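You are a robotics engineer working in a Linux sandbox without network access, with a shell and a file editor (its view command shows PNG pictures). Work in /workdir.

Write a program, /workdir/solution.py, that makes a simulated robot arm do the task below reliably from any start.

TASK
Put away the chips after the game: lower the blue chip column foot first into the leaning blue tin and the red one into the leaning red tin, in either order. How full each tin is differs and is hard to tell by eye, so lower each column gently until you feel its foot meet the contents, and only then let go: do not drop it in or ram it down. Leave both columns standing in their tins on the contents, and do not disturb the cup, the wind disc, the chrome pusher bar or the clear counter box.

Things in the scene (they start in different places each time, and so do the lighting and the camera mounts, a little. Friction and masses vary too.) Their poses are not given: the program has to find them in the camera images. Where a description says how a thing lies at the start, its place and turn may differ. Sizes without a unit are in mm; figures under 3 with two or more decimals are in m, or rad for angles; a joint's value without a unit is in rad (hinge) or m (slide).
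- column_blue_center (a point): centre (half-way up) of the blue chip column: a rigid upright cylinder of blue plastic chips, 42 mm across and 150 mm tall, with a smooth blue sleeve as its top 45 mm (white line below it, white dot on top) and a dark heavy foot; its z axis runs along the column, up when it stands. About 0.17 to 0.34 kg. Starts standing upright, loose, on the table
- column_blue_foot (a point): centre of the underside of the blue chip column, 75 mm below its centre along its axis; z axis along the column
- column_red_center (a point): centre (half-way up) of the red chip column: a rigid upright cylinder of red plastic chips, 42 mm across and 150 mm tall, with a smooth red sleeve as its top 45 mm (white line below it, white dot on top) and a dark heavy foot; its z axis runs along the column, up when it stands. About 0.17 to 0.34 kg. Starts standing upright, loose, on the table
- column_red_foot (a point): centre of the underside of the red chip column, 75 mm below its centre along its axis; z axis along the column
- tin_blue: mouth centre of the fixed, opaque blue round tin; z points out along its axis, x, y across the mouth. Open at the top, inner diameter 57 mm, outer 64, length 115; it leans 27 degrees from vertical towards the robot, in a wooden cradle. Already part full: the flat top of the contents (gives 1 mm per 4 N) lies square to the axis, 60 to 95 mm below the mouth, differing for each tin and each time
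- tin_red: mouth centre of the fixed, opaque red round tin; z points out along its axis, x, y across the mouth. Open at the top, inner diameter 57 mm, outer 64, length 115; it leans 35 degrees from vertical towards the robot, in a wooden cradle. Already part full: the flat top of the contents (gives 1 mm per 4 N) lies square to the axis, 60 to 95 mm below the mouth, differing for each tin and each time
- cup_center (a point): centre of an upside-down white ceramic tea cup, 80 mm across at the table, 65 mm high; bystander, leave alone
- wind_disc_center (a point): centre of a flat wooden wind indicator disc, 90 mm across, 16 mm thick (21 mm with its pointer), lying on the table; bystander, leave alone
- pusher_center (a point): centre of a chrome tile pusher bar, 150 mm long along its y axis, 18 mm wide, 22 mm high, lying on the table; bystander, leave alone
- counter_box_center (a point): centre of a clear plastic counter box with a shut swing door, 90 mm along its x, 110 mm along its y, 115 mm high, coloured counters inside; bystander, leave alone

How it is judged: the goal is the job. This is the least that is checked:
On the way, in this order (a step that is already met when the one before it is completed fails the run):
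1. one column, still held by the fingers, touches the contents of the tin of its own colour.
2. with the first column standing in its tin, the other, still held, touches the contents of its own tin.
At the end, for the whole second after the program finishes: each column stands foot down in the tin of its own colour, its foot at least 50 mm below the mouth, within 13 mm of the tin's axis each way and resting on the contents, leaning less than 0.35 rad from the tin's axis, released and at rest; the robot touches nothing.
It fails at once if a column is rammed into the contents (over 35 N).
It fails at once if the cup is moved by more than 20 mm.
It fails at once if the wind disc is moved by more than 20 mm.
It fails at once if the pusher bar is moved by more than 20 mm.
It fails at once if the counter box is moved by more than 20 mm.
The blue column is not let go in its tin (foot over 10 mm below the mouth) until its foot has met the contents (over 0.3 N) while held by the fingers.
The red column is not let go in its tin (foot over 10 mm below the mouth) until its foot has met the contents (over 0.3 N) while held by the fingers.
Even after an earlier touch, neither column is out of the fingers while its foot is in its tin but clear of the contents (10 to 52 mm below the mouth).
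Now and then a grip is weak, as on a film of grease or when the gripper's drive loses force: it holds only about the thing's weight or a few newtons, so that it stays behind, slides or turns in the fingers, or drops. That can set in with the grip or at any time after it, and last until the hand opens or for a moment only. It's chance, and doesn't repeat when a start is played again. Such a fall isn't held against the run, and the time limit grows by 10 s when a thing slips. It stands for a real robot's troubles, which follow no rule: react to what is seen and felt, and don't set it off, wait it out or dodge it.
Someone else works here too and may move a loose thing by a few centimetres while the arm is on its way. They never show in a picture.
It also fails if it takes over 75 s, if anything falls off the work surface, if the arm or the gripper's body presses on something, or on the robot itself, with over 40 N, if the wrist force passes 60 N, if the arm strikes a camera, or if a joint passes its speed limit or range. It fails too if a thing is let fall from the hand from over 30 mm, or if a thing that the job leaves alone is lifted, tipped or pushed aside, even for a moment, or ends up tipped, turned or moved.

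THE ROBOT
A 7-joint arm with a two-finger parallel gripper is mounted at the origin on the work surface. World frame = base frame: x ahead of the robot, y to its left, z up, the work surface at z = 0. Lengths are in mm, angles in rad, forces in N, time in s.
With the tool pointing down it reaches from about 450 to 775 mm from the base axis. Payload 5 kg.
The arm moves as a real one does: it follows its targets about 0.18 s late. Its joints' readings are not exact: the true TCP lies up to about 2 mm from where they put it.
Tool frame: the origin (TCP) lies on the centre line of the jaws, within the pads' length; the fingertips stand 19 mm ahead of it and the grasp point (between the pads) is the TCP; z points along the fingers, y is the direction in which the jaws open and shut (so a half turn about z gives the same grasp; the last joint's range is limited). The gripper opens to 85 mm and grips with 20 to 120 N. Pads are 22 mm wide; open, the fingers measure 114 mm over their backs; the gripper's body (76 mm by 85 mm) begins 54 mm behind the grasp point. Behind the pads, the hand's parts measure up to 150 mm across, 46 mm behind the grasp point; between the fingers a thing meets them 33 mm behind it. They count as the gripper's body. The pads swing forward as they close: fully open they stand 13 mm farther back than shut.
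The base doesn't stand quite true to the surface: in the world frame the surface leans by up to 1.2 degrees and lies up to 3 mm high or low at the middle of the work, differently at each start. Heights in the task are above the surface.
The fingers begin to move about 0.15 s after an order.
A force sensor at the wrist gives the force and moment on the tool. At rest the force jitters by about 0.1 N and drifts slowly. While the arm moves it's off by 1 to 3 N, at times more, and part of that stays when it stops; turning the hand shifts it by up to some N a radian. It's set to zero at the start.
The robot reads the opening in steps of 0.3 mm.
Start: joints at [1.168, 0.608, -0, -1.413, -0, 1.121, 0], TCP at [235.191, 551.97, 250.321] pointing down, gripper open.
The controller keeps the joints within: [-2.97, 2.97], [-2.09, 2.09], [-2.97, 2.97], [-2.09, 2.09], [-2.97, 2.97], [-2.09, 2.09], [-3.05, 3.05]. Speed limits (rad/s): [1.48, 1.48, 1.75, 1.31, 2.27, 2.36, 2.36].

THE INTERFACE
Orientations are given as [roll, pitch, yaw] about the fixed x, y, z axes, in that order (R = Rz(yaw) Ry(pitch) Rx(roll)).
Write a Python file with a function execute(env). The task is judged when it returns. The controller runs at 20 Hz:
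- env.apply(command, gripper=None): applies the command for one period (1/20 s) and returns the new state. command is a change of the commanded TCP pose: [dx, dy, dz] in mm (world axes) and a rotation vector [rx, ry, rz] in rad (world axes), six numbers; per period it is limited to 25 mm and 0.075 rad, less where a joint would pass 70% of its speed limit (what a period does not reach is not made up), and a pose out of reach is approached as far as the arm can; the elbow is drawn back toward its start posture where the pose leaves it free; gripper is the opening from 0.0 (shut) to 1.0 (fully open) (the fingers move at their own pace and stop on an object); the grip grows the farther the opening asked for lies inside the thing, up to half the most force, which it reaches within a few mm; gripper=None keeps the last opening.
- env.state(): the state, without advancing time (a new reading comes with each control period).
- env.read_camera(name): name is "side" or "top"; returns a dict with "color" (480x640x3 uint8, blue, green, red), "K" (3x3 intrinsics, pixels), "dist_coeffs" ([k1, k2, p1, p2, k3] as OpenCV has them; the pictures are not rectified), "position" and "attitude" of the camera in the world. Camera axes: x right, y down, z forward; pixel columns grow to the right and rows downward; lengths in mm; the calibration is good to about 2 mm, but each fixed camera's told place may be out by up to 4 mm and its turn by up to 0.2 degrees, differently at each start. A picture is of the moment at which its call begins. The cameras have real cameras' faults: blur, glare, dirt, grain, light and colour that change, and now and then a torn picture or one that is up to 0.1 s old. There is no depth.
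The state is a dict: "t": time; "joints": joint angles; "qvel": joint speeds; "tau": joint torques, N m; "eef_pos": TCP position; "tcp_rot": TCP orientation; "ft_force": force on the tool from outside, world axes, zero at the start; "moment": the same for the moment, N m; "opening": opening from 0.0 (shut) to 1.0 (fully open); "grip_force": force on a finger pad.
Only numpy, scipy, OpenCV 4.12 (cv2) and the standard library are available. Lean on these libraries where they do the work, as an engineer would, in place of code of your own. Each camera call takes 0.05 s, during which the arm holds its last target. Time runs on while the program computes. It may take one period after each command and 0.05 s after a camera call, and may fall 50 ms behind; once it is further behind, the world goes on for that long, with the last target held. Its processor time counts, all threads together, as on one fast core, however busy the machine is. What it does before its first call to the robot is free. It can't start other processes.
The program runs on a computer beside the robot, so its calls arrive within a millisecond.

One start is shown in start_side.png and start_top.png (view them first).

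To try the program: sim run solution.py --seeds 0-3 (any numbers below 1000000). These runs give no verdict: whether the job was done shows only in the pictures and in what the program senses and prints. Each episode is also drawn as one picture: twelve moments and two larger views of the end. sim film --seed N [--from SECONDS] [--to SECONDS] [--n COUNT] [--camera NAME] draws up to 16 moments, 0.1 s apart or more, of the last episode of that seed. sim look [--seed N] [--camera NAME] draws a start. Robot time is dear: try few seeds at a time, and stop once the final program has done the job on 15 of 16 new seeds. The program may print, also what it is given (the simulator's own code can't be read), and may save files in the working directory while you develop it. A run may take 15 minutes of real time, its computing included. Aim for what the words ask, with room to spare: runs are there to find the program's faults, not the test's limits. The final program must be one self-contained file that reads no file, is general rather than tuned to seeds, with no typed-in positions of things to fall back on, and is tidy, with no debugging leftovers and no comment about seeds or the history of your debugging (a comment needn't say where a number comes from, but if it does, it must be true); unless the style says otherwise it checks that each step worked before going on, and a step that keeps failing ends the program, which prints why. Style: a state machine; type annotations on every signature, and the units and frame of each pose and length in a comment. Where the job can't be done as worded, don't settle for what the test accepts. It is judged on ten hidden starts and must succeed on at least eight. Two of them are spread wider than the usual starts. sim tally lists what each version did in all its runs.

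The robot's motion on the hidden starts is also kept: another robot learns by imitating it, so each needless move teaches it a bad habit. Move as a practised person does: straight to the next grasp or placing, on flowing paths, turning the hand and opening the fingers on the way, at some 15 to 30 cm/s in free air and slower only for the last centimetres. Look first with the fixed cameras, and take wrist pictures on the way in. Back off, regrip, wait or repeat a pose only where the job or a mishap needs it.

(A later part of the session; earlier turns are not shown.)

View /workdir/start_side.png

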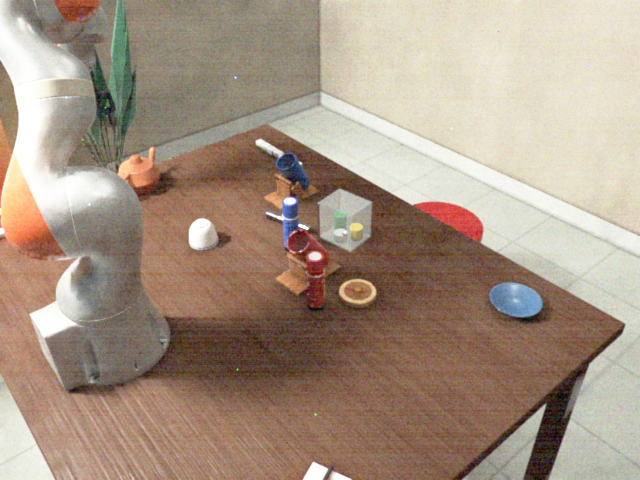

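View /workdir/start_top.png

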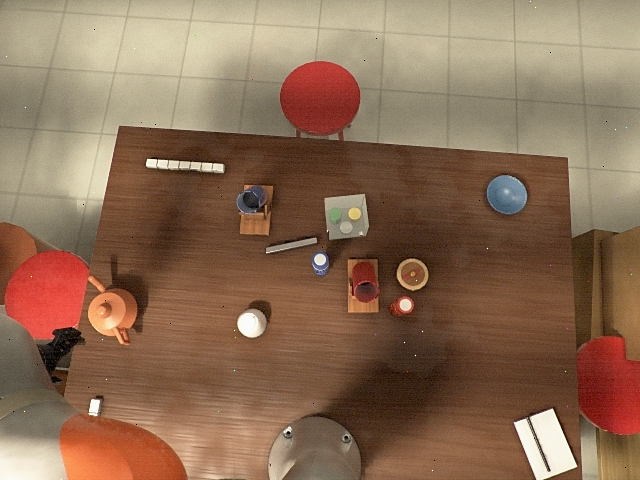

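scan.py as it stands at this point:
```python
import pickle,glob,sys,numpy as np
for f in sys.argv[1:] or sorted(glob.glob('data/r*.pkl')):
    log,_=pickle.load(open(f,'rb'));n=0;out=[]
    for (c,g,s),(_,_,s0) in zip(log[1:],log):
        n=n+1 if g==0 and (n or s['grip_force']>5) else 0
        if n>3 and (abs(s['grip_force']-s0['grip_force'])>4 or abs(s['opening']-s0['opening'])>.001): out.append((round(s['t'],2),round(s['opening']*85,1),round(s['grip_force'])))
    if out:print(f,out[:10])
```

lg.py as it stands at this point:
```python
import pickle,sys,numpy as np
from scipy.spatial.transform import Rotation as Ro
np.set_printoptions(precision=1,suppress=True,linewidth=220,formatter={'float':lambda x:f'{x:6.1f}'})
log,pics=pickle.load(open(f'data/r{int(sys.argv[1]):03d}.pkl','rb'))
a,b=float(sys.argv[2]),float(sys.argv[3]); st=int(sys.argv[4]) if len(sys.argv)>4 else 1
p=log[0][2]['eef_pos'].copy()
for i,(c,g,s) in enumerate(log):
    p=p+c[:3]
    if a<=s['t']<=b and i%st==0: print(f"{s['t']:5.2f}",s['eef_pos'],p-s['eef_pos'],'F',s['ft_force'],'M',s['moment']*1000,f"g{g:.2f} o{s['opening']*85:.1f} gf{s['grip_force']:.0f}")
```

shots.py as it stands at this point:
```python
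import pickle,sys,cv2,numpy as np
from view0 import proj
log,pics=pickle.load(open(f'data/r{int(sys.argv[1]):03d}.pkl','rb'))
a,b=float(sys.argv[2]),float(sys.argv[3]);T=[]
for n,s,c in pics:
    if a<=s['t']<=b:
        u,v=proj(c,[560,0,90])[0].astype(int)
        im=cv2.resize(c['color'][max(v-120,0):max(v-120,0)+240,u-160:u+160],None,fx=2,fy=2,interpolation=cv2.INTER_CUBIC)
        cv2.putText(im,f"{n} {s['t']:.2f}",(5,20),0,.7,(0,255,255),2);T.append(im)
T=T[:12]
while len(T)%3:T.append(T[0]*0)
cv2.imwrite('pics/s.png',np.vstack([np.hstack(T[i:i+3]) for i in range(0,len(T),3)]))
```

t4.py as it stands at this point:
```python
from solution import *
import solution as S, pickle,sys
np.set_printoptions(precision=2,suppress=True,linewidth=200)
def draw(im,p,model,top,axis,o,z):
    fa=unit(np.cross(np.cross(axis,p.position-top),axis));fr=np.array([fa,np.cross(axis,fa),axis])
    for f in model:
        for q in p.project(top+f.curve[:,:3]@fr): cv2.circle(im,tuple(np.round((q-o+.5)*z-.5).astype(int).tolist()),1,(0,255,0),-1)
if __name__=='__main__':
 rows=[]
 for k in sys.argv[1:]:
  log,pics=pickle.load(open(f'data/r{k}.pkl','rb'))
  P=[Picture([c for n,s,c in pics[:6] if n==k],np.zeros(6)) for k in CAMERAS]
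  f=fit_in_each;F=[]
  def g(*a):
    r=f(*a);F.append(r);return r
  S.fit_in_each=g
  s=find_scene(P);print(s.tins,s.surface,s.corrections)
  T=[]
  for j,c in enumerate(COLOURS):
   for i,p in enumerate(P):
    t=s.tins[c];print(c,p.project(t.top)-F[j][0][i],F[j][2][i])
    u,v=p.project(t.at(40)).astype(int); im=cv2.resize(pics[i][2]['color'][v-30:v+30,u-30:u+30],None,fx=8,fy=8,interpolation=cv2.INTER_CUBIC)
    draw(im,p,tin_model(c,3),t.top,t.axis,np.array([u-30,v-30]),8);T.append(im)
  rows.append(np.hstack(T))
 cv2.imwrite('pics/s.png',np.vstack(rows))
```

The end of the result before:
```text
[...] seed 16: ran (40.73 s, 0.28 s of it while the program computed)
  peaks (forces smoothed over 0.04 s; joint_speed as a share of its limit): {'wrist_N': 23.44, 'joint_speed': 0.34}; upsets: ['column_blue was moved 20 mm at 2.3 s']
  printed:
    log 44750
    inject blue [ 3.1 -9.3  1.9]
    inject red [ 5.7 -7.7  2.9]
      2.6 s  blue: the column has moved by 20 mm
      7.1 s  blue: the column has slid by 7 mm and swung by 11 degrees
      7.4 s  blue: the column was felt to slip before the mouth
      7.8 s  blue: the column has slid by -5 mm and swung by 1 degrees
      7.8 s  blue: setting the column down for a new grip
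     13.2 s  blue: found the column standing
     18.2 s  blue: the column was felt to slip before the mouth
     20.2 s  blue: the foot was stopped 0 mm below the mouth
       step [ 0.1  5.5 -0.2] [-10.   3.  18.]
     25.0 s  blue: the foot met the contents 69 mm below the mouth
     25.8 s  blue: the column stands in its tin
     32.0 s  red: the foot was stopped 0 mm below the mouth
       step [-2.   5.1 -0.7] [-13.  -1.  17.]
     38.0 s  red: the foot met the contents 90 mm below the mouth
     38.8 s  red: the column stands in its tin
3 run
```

```bash
cd /workdir; python3 scan.py data/r44750.pkl; python3 lg.py 44750 6.3 7.9; echo; python3 lg.py 44750 17.7 18.5; python3 shots.py 44750 5 19
```

View /workdir/pics/s.png

```text
 6.33 [ 558.6  -26.4  287.7] [  12.1  -45.0    2.2] F [   0.2    0.1   -1.7] M [ -12.9   -3.3   -8.3] g0.00 o40.7 gf61
 6.38 [ 562.3  -39.2  288.2] [  12.1  -45.1    2.1] F [   0.6   -0.6   -2.3] M [   7.6   43.4  -15.1] g0.00 o40.7 gf61
 6.42 [ 566.0  -52.1  288.7] [  12.1  -45.2    2.1] F [   0.0   -1.3   -3.0] M [  -8.7   97.4  -13.7] g0.00 o40.7 gf61
 6.47 [ 569.7  -65.0  289.1] [  12.1  -45.3    2.1] F [   0.0   -1.2   -2.0] M [  33.6  130.9  -25.0] g0.00 o40.7 gf61
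 6.53 [ 573.3  -77.9  289.6] [  12.0  -44.6    1.8] F [  -0.8   -1.0   -3.7] M [  22.4  190.0  -29.8] g0.00 o40.7 gf61
 6.58 [ 577.0  -90.7  290.0] [  11.6  -42.4    1.2] F [  -1.9   -0.2   -2.4] M [  12.6  219.6  -20.7] g0.00 o40.7 gf61
 6.62 [ 580.6 -103.2  290.3] [  11.1  -39.0    0.1] F [  -1.3   -1.1   -3.6] M [ -49.2  244.6  -24.0] g0.00 o40.7 gf61
 6.67 [ 584.0 -114.8  290.4] [  10.5  -34.8   -1.1] F [  -1.5   -0.5   -3.9] M [ -52.7  284.3  -35.0] g0.00 o40.7 gf61
 6.72 [ 587.2 -125.4  290.1] [   9.9  -30.0   -2.6] F [  -2.0   -0.0   -2.6] M [ -72.3  327.8  -35.9] g0.00 o40.7 gf61
 6.78 [ 590.2 -134.8  289.5] [   9.2  -24.8   -4.1] F [  -0.8   -2.4   -3.5] M [ -84.0  363.7  -41.6] g0.00 o40.7 gf61
 6.83 [ 593.0 -142.7  288.5] [   8.5  -19.5   -5.7] F [  -0.3   -2.0   -2.7] M [ -90.4  387.5  -44.7] g0.00 o40.7 gf61
 6.88 [ 595.6 -149.2  287.1] [   7.8  -14.0   -7.3] F [  -0.6   -1.3   -2.6] M [ -83.1  413.3  -46.6] g0.00 o40.7 gf61
 6.92 [ 597.9 -154.1  285.1] [   7.2   -9.3   -8.8] F [  -0.4   -2.1   -2.6] M [ -73.0  415.2  -45.7] g0.00 o40.7 gf61
 6.97 [ 600.0 -157.5  282.8] [   6.7   -5.9   -9.7] F [  -0.6   -1.0   -2.8] M [ -54.0  430.3  -36.5] g0.00 o40.7 gf61
 7.03 [ 602.0 -159.8  280.1] [   6.5   -3.8  -10.4] F [  -0.6    0.0   -3.2] M [ -29.4  435.5  -33.2] g0.00 o40.7 gf61
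 7.08 [ 603.9 -161.2  277.2] [   6.2   -2.5  -10.7] F [   0.1   -0.0   -3.3] M [   1.6  439.9  -21.5] g0.00 o40.7 gf61
 7.28 [ 608.8 -163.3  268.3] [  -4.7    2.2   10.4] F [   0.5   -0.6   -5.7] M [ -12.3  369.5  -27.2] g0.00 o40.7 gf61
 7.33 [ 608.2 -163.0  269.1] [  -3.9    2.0   12.3] F [  -0.1   -0.8   -5.3] M [   6.7  437.9  -14.3] g0.00 o40.7 gf61
 7.38 [ 607.1 -162.4  272.2] [  -2.6    1.5   13.2] F [  -0.1   -0.3   -3.5] M [  48.2  475.9  -24.5] g0.00 o40.7 gf61
 7.42 [ 606.1 -162.0  275.8] [  -3.1   -0.1    4.4] F [  -0.2    0.2   -2.0] M [  60.7  435.8  -11.7] g0.00 o40.7 gf61
 7.47 [ 605.4 -161.8  278.3] [  -2.4   -0.3    1.8] F [  -1.1    0.1   -1.3] M [  77.3  393.4  -16.1] g0.00 o40.7 gf61
 7.53 [ 604.6 -161.8  279.3] [  -1.6   -0.3    0.8] F [  -1.3   -0.5   -2.5] M [  35.4  451.3  -15.8] g0.00 o40.7 gf61
 7.58 [ 603.9 -161.9  279.7] [  -0.9   -0.2    0.5] F [  -0.9   -0.3   -2.9] M [  16.1  450.0  -14.7] g0.00 o40.7 gf61
 7.62 [ 603.5 -161.9  279.9] [  -0.5   -0.2    0.3] F [  -0.6   -0.3   -3.0] M [  13.7  446.9  -13.6] g0.00 o40.7 gf61
 7.67 [ 603.3 -162.0  279.9] [  -0.2   -0.1    0.3] F [  -0.8   -0.1   -3.4] M [  24.1  448.8  -15.0] g0.00 o40.7 gf61
 7.72 [ 603.1 -162.0  280.0] [  -0.1   -0.1    0.2] F [  -0.5   -0.2   -3.2] M [  23.7  434.7   -6.6] g0.00 o40.7 gf61
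 7.78 [ 603.0 -162.0  280.0] [   0.0   -0.1    0.2] F [  -0.4   -0.1   -3.3] M [  24.6  439.2  -11.4] g0.00 o40.7 gf61
 7.88 [ 602.9 -162.0  280.0] [   0.1   -0.0    1.4] F [  -0.6   -0.2   -3.4] M [  22.4  433.1  -11.1] g0.00 o40.7 gf61

17.73 [ 593.1 -142.7  288.5] [   8.5  -19.5   -5.7] F [   0.2   -0.0   -3.2] M [ -71.0  384.0  -42.4] g0.00 o40.7 gf61
17.77 [ 595.6 -149.2  287.0] [   7.8  -14.0   -7.3] F [  -0.4   -0.8   -2.4] M [ -90.0  409.4  -41.3] g0.00 o40.7 gf61
17.82 [ 597.9 -154.1  285.1] [   7.1   -9.2   -8.8] F [  -0.5   -0.4   -2.4] M [ -61.9  411.8  -41.9] g0.00 o40.7 gf61
17.88 [ 600.1 -157.5  282.8] [   6.7   -5.9   -9.8] F [  -0.3   -1.5   -2.6] M [ -66.2  430.1  -27.4] g0.00 o40.7 gf61
17.93 [ 602.0 -159.8  280.1] [   6.5   -3.8  -10.4] F [  -0.1   -1.7   -2.0] M [ -31.4  458.6  -33.2] g0.00 o40.7 gf61
17.98 [ 603.9 -161.2  277.1] [   6.2   -2.5  -10.7] F [  -1.2   -0.6   -2.8] M [  -1.9  481.8  -31.0] g0.00 o40.7 gf61
18.12 [ 608.1 -163.1  269.5] [  -4.0    1.7    7.3] F [   0.8   -0.2   -5.1] M [  -3.7  398.7  -28.9] g0.00 o40.7 gf61
18.18 [ 607.8 -162.9  269.6] [  -3.3    1.4    6.4] F [   0.4   -0.3   -4.5] M [  19.0  480.9  -23.7] g0.00 o40.7 gf61
18.23 [ 606.9 -162.5  271.3] [  -1.7    0.7    3.5] F [  -0.5   -0.2   -3.8] M [  50.2  500.8   -9.5] g0.00 o40.7 gf61
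18.27 [ 606.2 -162.2  272.8] [  -3.4    0.0    6.5] F [   0.2   -0.2   -3.3] M [  35.6  437.4   -9.6] g0.00 o40.7 gf61
18.32 [ 605.3 -162.1  274.2] [  -2.5   -0.1    5.1] F [  -0.3    0.2   -3.0] M [  60.2  518.3  -13.6] g0.00 o40.7 gf61
18.38 [ 604.4 -162.1  275.8] [  -1.6   -0.1    3.5] F [  -0.2    0.4   -2.6] M [  55.1  495.2  -15.3] g0.00 o40.7 gf61
18.43 [ 603.8 -162.1  277.0] [  -1.0   -0.1    2.3] F [  -0.8    0.1   -2.5] M [  29.9  487.4  -16.2] g0.00 o40.7 gf61
18.48 [ 603.4 -162.1  277.9] [  -0.6   -0.1    1.5] F [  -0.9    0.3   -2.7] M [  41.5  492.2  -16.5] g0.00 o40.7 gf61
```

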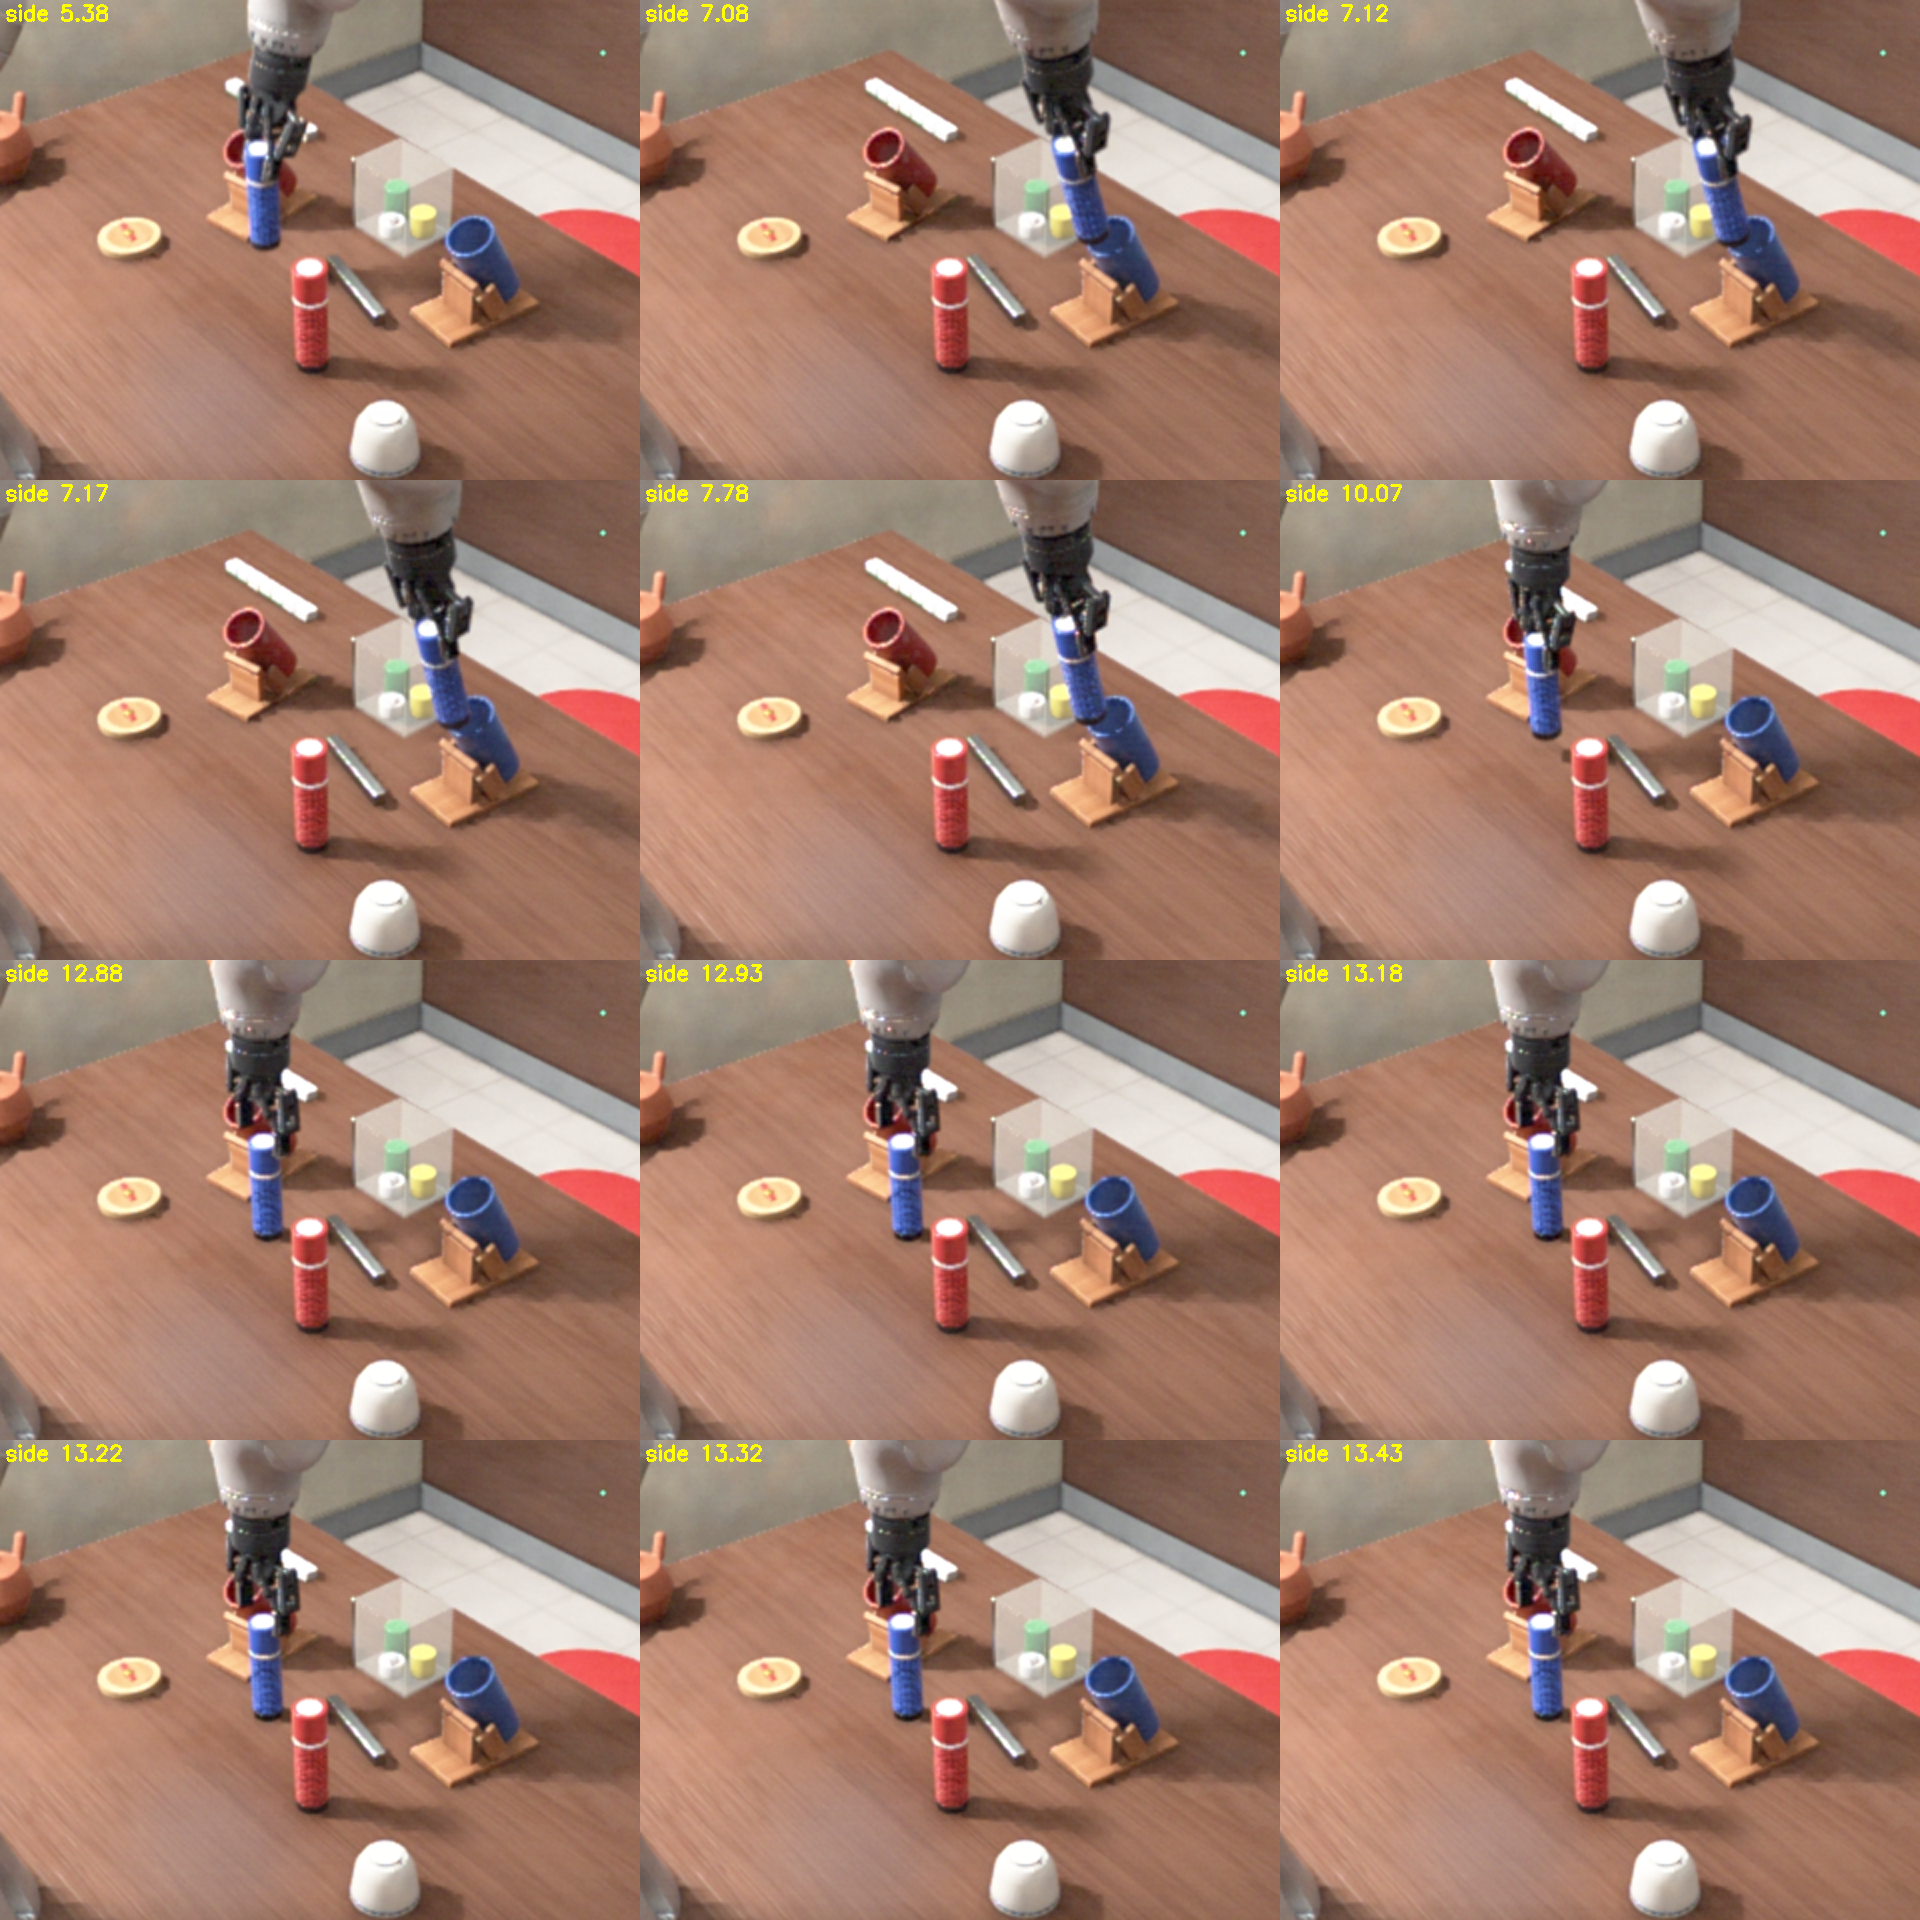

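```bash
cd /workdir; cat > t10.py <<'E'
from t4 import *
log,pics=pickle.load(open(f'data/r{sys.argv[1]}.pkl','rb'));col=sys.argv[2];a,b=map(float,sys.argv[3:5])
sc=find_scene([Picture([c for n,s,c in pics[:6] if n==kk],np.zeros(6)) for kk in CAMERAS])
pose=lambda s:Pose(s['eef_pos'],Rotation.from_euler('xyz',s['tcp_rot']).as_matrix())
held=pitched_hold(np.radians(float(sys.argv[5])));T=[]
for n,st,c in pics:
    if a<st['t']<b and any(l[2]['grip_force']>20 and abs(l[2]['t']-st['t'])<.15 for l in log):
        p=Picture([c],sc.corrections['side']);h=pose(st);h2,q=fit_held(p,col,h,held);k=h.carry(h2);print(round(st['t'],2),h2,round(q,2),np.degrees(np.arcsin(-h2.axis[0])))
        u,v=p.project(k.at(90)).astype(int); im=cv2.resize(c['color'][v-45:v+45,u-34:u+34],None,fx=5,fy=5,interpolation=cv2.INTER_CUBIC)
        draw(im,p,held_model(col,3),k.top,k.axis,np.array([u-34,v-45]),5);cv2.putText(im,f"{st['t']:.2f}",(5,20),0,.7,(0,255,255),2);T.append(im)
T=T[:15]
while len(T)%5:T.append(T[0]*0)
cv2.imwrite('pics/s.png',np.vstack([np.hstack(T[i:i+5]) for i in range(0,len(T),5)]))
E
python3 t10.py 44750 blue 5 22 15; python3 lg.py 44750 4.4 6.3 2;  python3 lg.py 44750 15.3 17.2 2
```

View /workdir/pics/s.png

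```text
5.38 Cylinder(top=array([ -2.27,   0.6 , -10.94]), axis=array([-0.25,  0.  , -0.97])) 0.83 14.263778404070406
7.08 Cylinder(top=array([ -2.26,  -0.27, -17.79]), axis=array([-0.08, -0.  , -1.  ])) 0.68 4.818861338805455
7.12 Cylinder(top=array([ -1.6 ,   0.  , -17.64]), axis=array([-0.07, -0.  , -1.  ])) 0.69 3.7286241936976574
7.17 Cylinder(top=array([ -1.52,  -0.19, -17.92]), axis=array([-0.05,  0.  , -1.  ])) 0.67 2.889554884010447
7.78 Cylinder(top=array([ -1.01,   0.16, -17.67]), axis=array([-0.04, -0.  , -1.  ])) 0.69 2.4816632109379895
10.07 Cylinder(top=array([ -1.04,  -0.01, -17.3 ]), axis=array([-0.04, -0.  , -1.  ])) 0.85 2.1867639668868506
16.27 Cylinder(top=array([ -3.46,   1.71, -19.52]), axis=array([-0.24, -0.  , -0.97])) 0.83 13.975765359655792
17.98 Cylinder(top=array([ -3.38,   0.35, -18.96]), axis=array([-0.19, -0.  , -0.98])) 0.66 10.695399004560903
18.02 Cylinder(top=array([ -4.05,   0.45, -19.76]), axis=array([-0.19, -0.  , -0.98])) 0.62 11.100428997577943
18.62 Cylinder(top=array([ -3.27,   0.47, -19.08]), axis=array([-0.19,  0.  , -0.98])) 0.65 10.89540417435764
20.93 Cylinder(top=array([ -4.01,   0.17, -18.75]), axis=array([-0.2 ,  0.  , -0.98])) 0.61 11.702332837106804
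 4.42 [ 526.6   83.8  129.7] [  -0.1    0.0   -0.5] F [  -1.0    0.2    0.3] M [ -18.9 -251.9  -12.8] g0.00 o79.5 gf0
 4.53 [ 526.5   83.8  129.4] [  -0.0   -0.0   -0.2] F [  -0.8   -0.2   -0.1] M [ -17.8 -255.4   -7.8] g0.00 o65.9 gf0
 4.62 [ 526.5   83.8  129.2] [   0.0   -0.0   -0.1] F [  -1.0   -0.4    0.1] M [ -19.9 -257.8   -6.1] g0.00 o51.4 gf0
 4.72 [ 526.6   83.9  129.4] [  -0.1   -0.1   -0.2] F [  -1.1    0.7    6.2] M [  93.0   95.9  -54.5] g0.00 o40.7 gf60
 4.83 [ 526.5   83.9  129.5] [  -0.0   -0.1    3.4] F [  -0.4    0.6   -2.1] M [  86.6 -382.8  -30.0] g0.00 o40.7 gf61
 4.92 [ 526.3   83.8  131.4] [   0.1   -0.0   10.2] F [  -0.9   -0.2   -4.1] M [ -24.9 -429.5  -16.6] g0.00 o40.7 gf61
 5.03 [ 526.3   83.8  137.3] [   0.1   -0.0   18.2] F [  -0.2   -0.0   -4.7] M [ -17.0 -456.1  -12.1] g0.00 o40.7 gf61
 5.12 [ 526.4   83.8  147.6] [   0.1   -0.0   26.5] F [  -0.6    0.3   -3.4] M [   2.6 -439.4  -32.0] g0.00 o40.7 gf61
 5.22 [ 526.5   83.9  162.6] [  -0.0   -0.1   31.5] F [  -1.4   -0.7   -3.6] M [ -28.5 -414.0  -21.6] g0.00 o40.7 gf61
 5.33 [ 526.7   83.9  180.6] [  -0.2   -0.1   33.5] F [  -2.8    1.3   -3.7] M [ -16.5 -405.6  -30.4] g0.00 o40.7 gf61
 5.47 [ 526.9   83.9  208.3] [  -0.4   -0.1   25.9] F [  -0.5    0.4   -3.2] M [ -25.3 -429.1  -16.5] g0.00 o40.7 gf61
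 5.58 [ 526.7   83.9  223.5] [   0.0   -0.8   30.2] F [  -0.9    0.2   -3.6] M [ -22.8 -433.2  -20.3] g0.00 o40.7 gf61
 5.67 [ 526.9   83.3  240.5] [   1.6   -6.6   28.5] F [  -1.1    1.5   -3.3] M [  53.3 -403.9  -37.7] g0.00 o40.7 gf61
 5.78 [ 528.1   79.5  256.7] [   4.1  -15.6   22.8] F [  -2.3    1.1   -1.7] M [  75.5 -346.9  -42.3] g0.00 o40.7 gf61
 5.88 [ 530.7   70.6  269.8] [   7.0  -26.0   15.5] F [  -0.9    2.2   -2.6] M [ 120.3 -343.5  -40.9] g0.00 o40.7 gf61
 5.97 [ 534.9   55.7  278.6] [   9.9  -36.3    8.2] F [  -1.4    3.4   -2.6] M [ 104.5 -271.7  -37.7] g0.00 o40.7 gf61
 6.08 [ 540.9   35.3  283.4] [  11.3  -41.8    4.3] F [  -1.1    1.3   -2.5] M [  49.3 -221.2  -25.0] g0.00 o40.7 gf61
 6.17 [ 547.8   11.5  285.8] [  11.8  -43.9    2.8] F [  -1.8    0.6   -2.8] M [  12.0 -133.4  -21.7] g0.00 o40.7 gf61
 6.28 [ 555.0  -13.6  287.2] [  12.0  -44.8    2.3] F [  -1.1    1.2   -2.1] M [  16.9  -51.5  -23.6] g0.00 o40.7 gf61
15.38 [ 527.6   84.0  129.4] [  -0.0   -0.0   -0.2] F [  -0.7    0.2    0.2] M [  -0.5 -268.2  -17.3] g0.00 o72.8 gf0
15.47 [ 527.6   84.0  129.3] [   0.0    0.0   -0.1] F [  -0.8   -0.1    0.0] M [  -5.7 -265.6  -20.3] g0.00 o58.9 gf0
15.57 [ 527.6   84.0  129.2] [   0.0   -0.0   -0.0] F [  -0.5    0.0    0.9] M [ 222.3 -254.0  -69.3] g0.00 o43.6 gf1
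15.68 [ 527.7   84.1  129.4] [  -0.1   -0.1    1.0] F [  -0.5    1.6    6.3] M [ 254.1   65.8  -83.5] g0.00 o40.7 gf60
15.78 [ 527.5   84.0  130.0] [   0.1   -0.0    6.6] F [  -1.0    0.2   -3.9] M [ -21.6 -424.0  -23.4] g0.00 o40.7 gf61
15.88 [ 527.5   84.0  133.8] [   0.1    0.0   14.1] F [  -0.4    0.9   -3.7] M [ -24.0 -427.6  -12.4] g0.00 o40.7 gf61
15.97 [ 527.5   84.0  141.9] [   0.1    0.0   22.3] F [  -0.4    0.0   -4.2] M [ -27.6 -441.0  -16.9] g0.00 o40.7 gf61
16.07 [ 527.6   84.0  154.6] [   0.0   -0.0   29.6] F [   0.2   -0.2   -3.4] M [ -33.3 -424.0   -9.6] g0.00 o40.7 gf61
16.18 [ 527.7   84.0  171.4] [  -0.1   -0.0   32.8] F [  -0.9    0.7   -3.3] M [  -8.8 -442.3  -25.7] g0.00 o40.7 gf61
16.27 [ 527.8   84.1  190.2] [  -0.2   -0.0   34.0] F [  -1.3   -0.0   -3.6] M [ -28.8 -430.7  -10.8] g0.00 o40.7 gf61
16.43 [ 527.9   84.1  215.7] [  -0.3   -0.0   28.5] F [   0.2    0.1   -3.2] M [ -19.1 -435.5  -19.0] g0.00 o40.7 gf61
16.52 [ 527.8   83.9  231.9] [   0.6   -3.0   30.0] F [   0.5   -0.2   -3.1] M [ -17.3 -402.7   -7.0] g0.00 o40.7 gf61
16.62 [ 528.5   82.1  248.9] [   2.7  -10.8   25.9] F [  -0.1    1.3   -2.3] M [  67.3 -376.7  -33.3] g0.00 o40.7 gf61
16.73 [ 530.2   75.9  263.7] [   5.4  -20.7   19.2] F [  -0.8    0.3   -2.0] M [  76.8 -306.7  -37.5] g0.00 o40.7 gf61
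16.82 [ 533.6   64.1  274.8] [   8.4  -31.5   11.6] F [  -0.5    1.2   -0.9] M [ 103.6 -292.4  -36.7] g0.00 o40.7 gf61
16.93 [ 538.7   46.2  281.5] [  10.6  -39.7    5.8] F [  -1.1    1.4   -2.7] M [  85.9 -244.5  -31.5] g0.00 o40.7 gf61
17.02 [ 545.1   23.8  284.8] [  11.4  -43.2    3.3] F [  -0.2    1.6   -2.5] M [  34.2 -200.1  -15.9] g0.00 o40.7 gf61
17.12 [ 552.1   -0.9  286.5] [  11.7  -44.5    2.5] F [  -2.6    0.7   -3.6] M [  14.7 -100.8  -13.9] g0.00 o40.7 gf61
```

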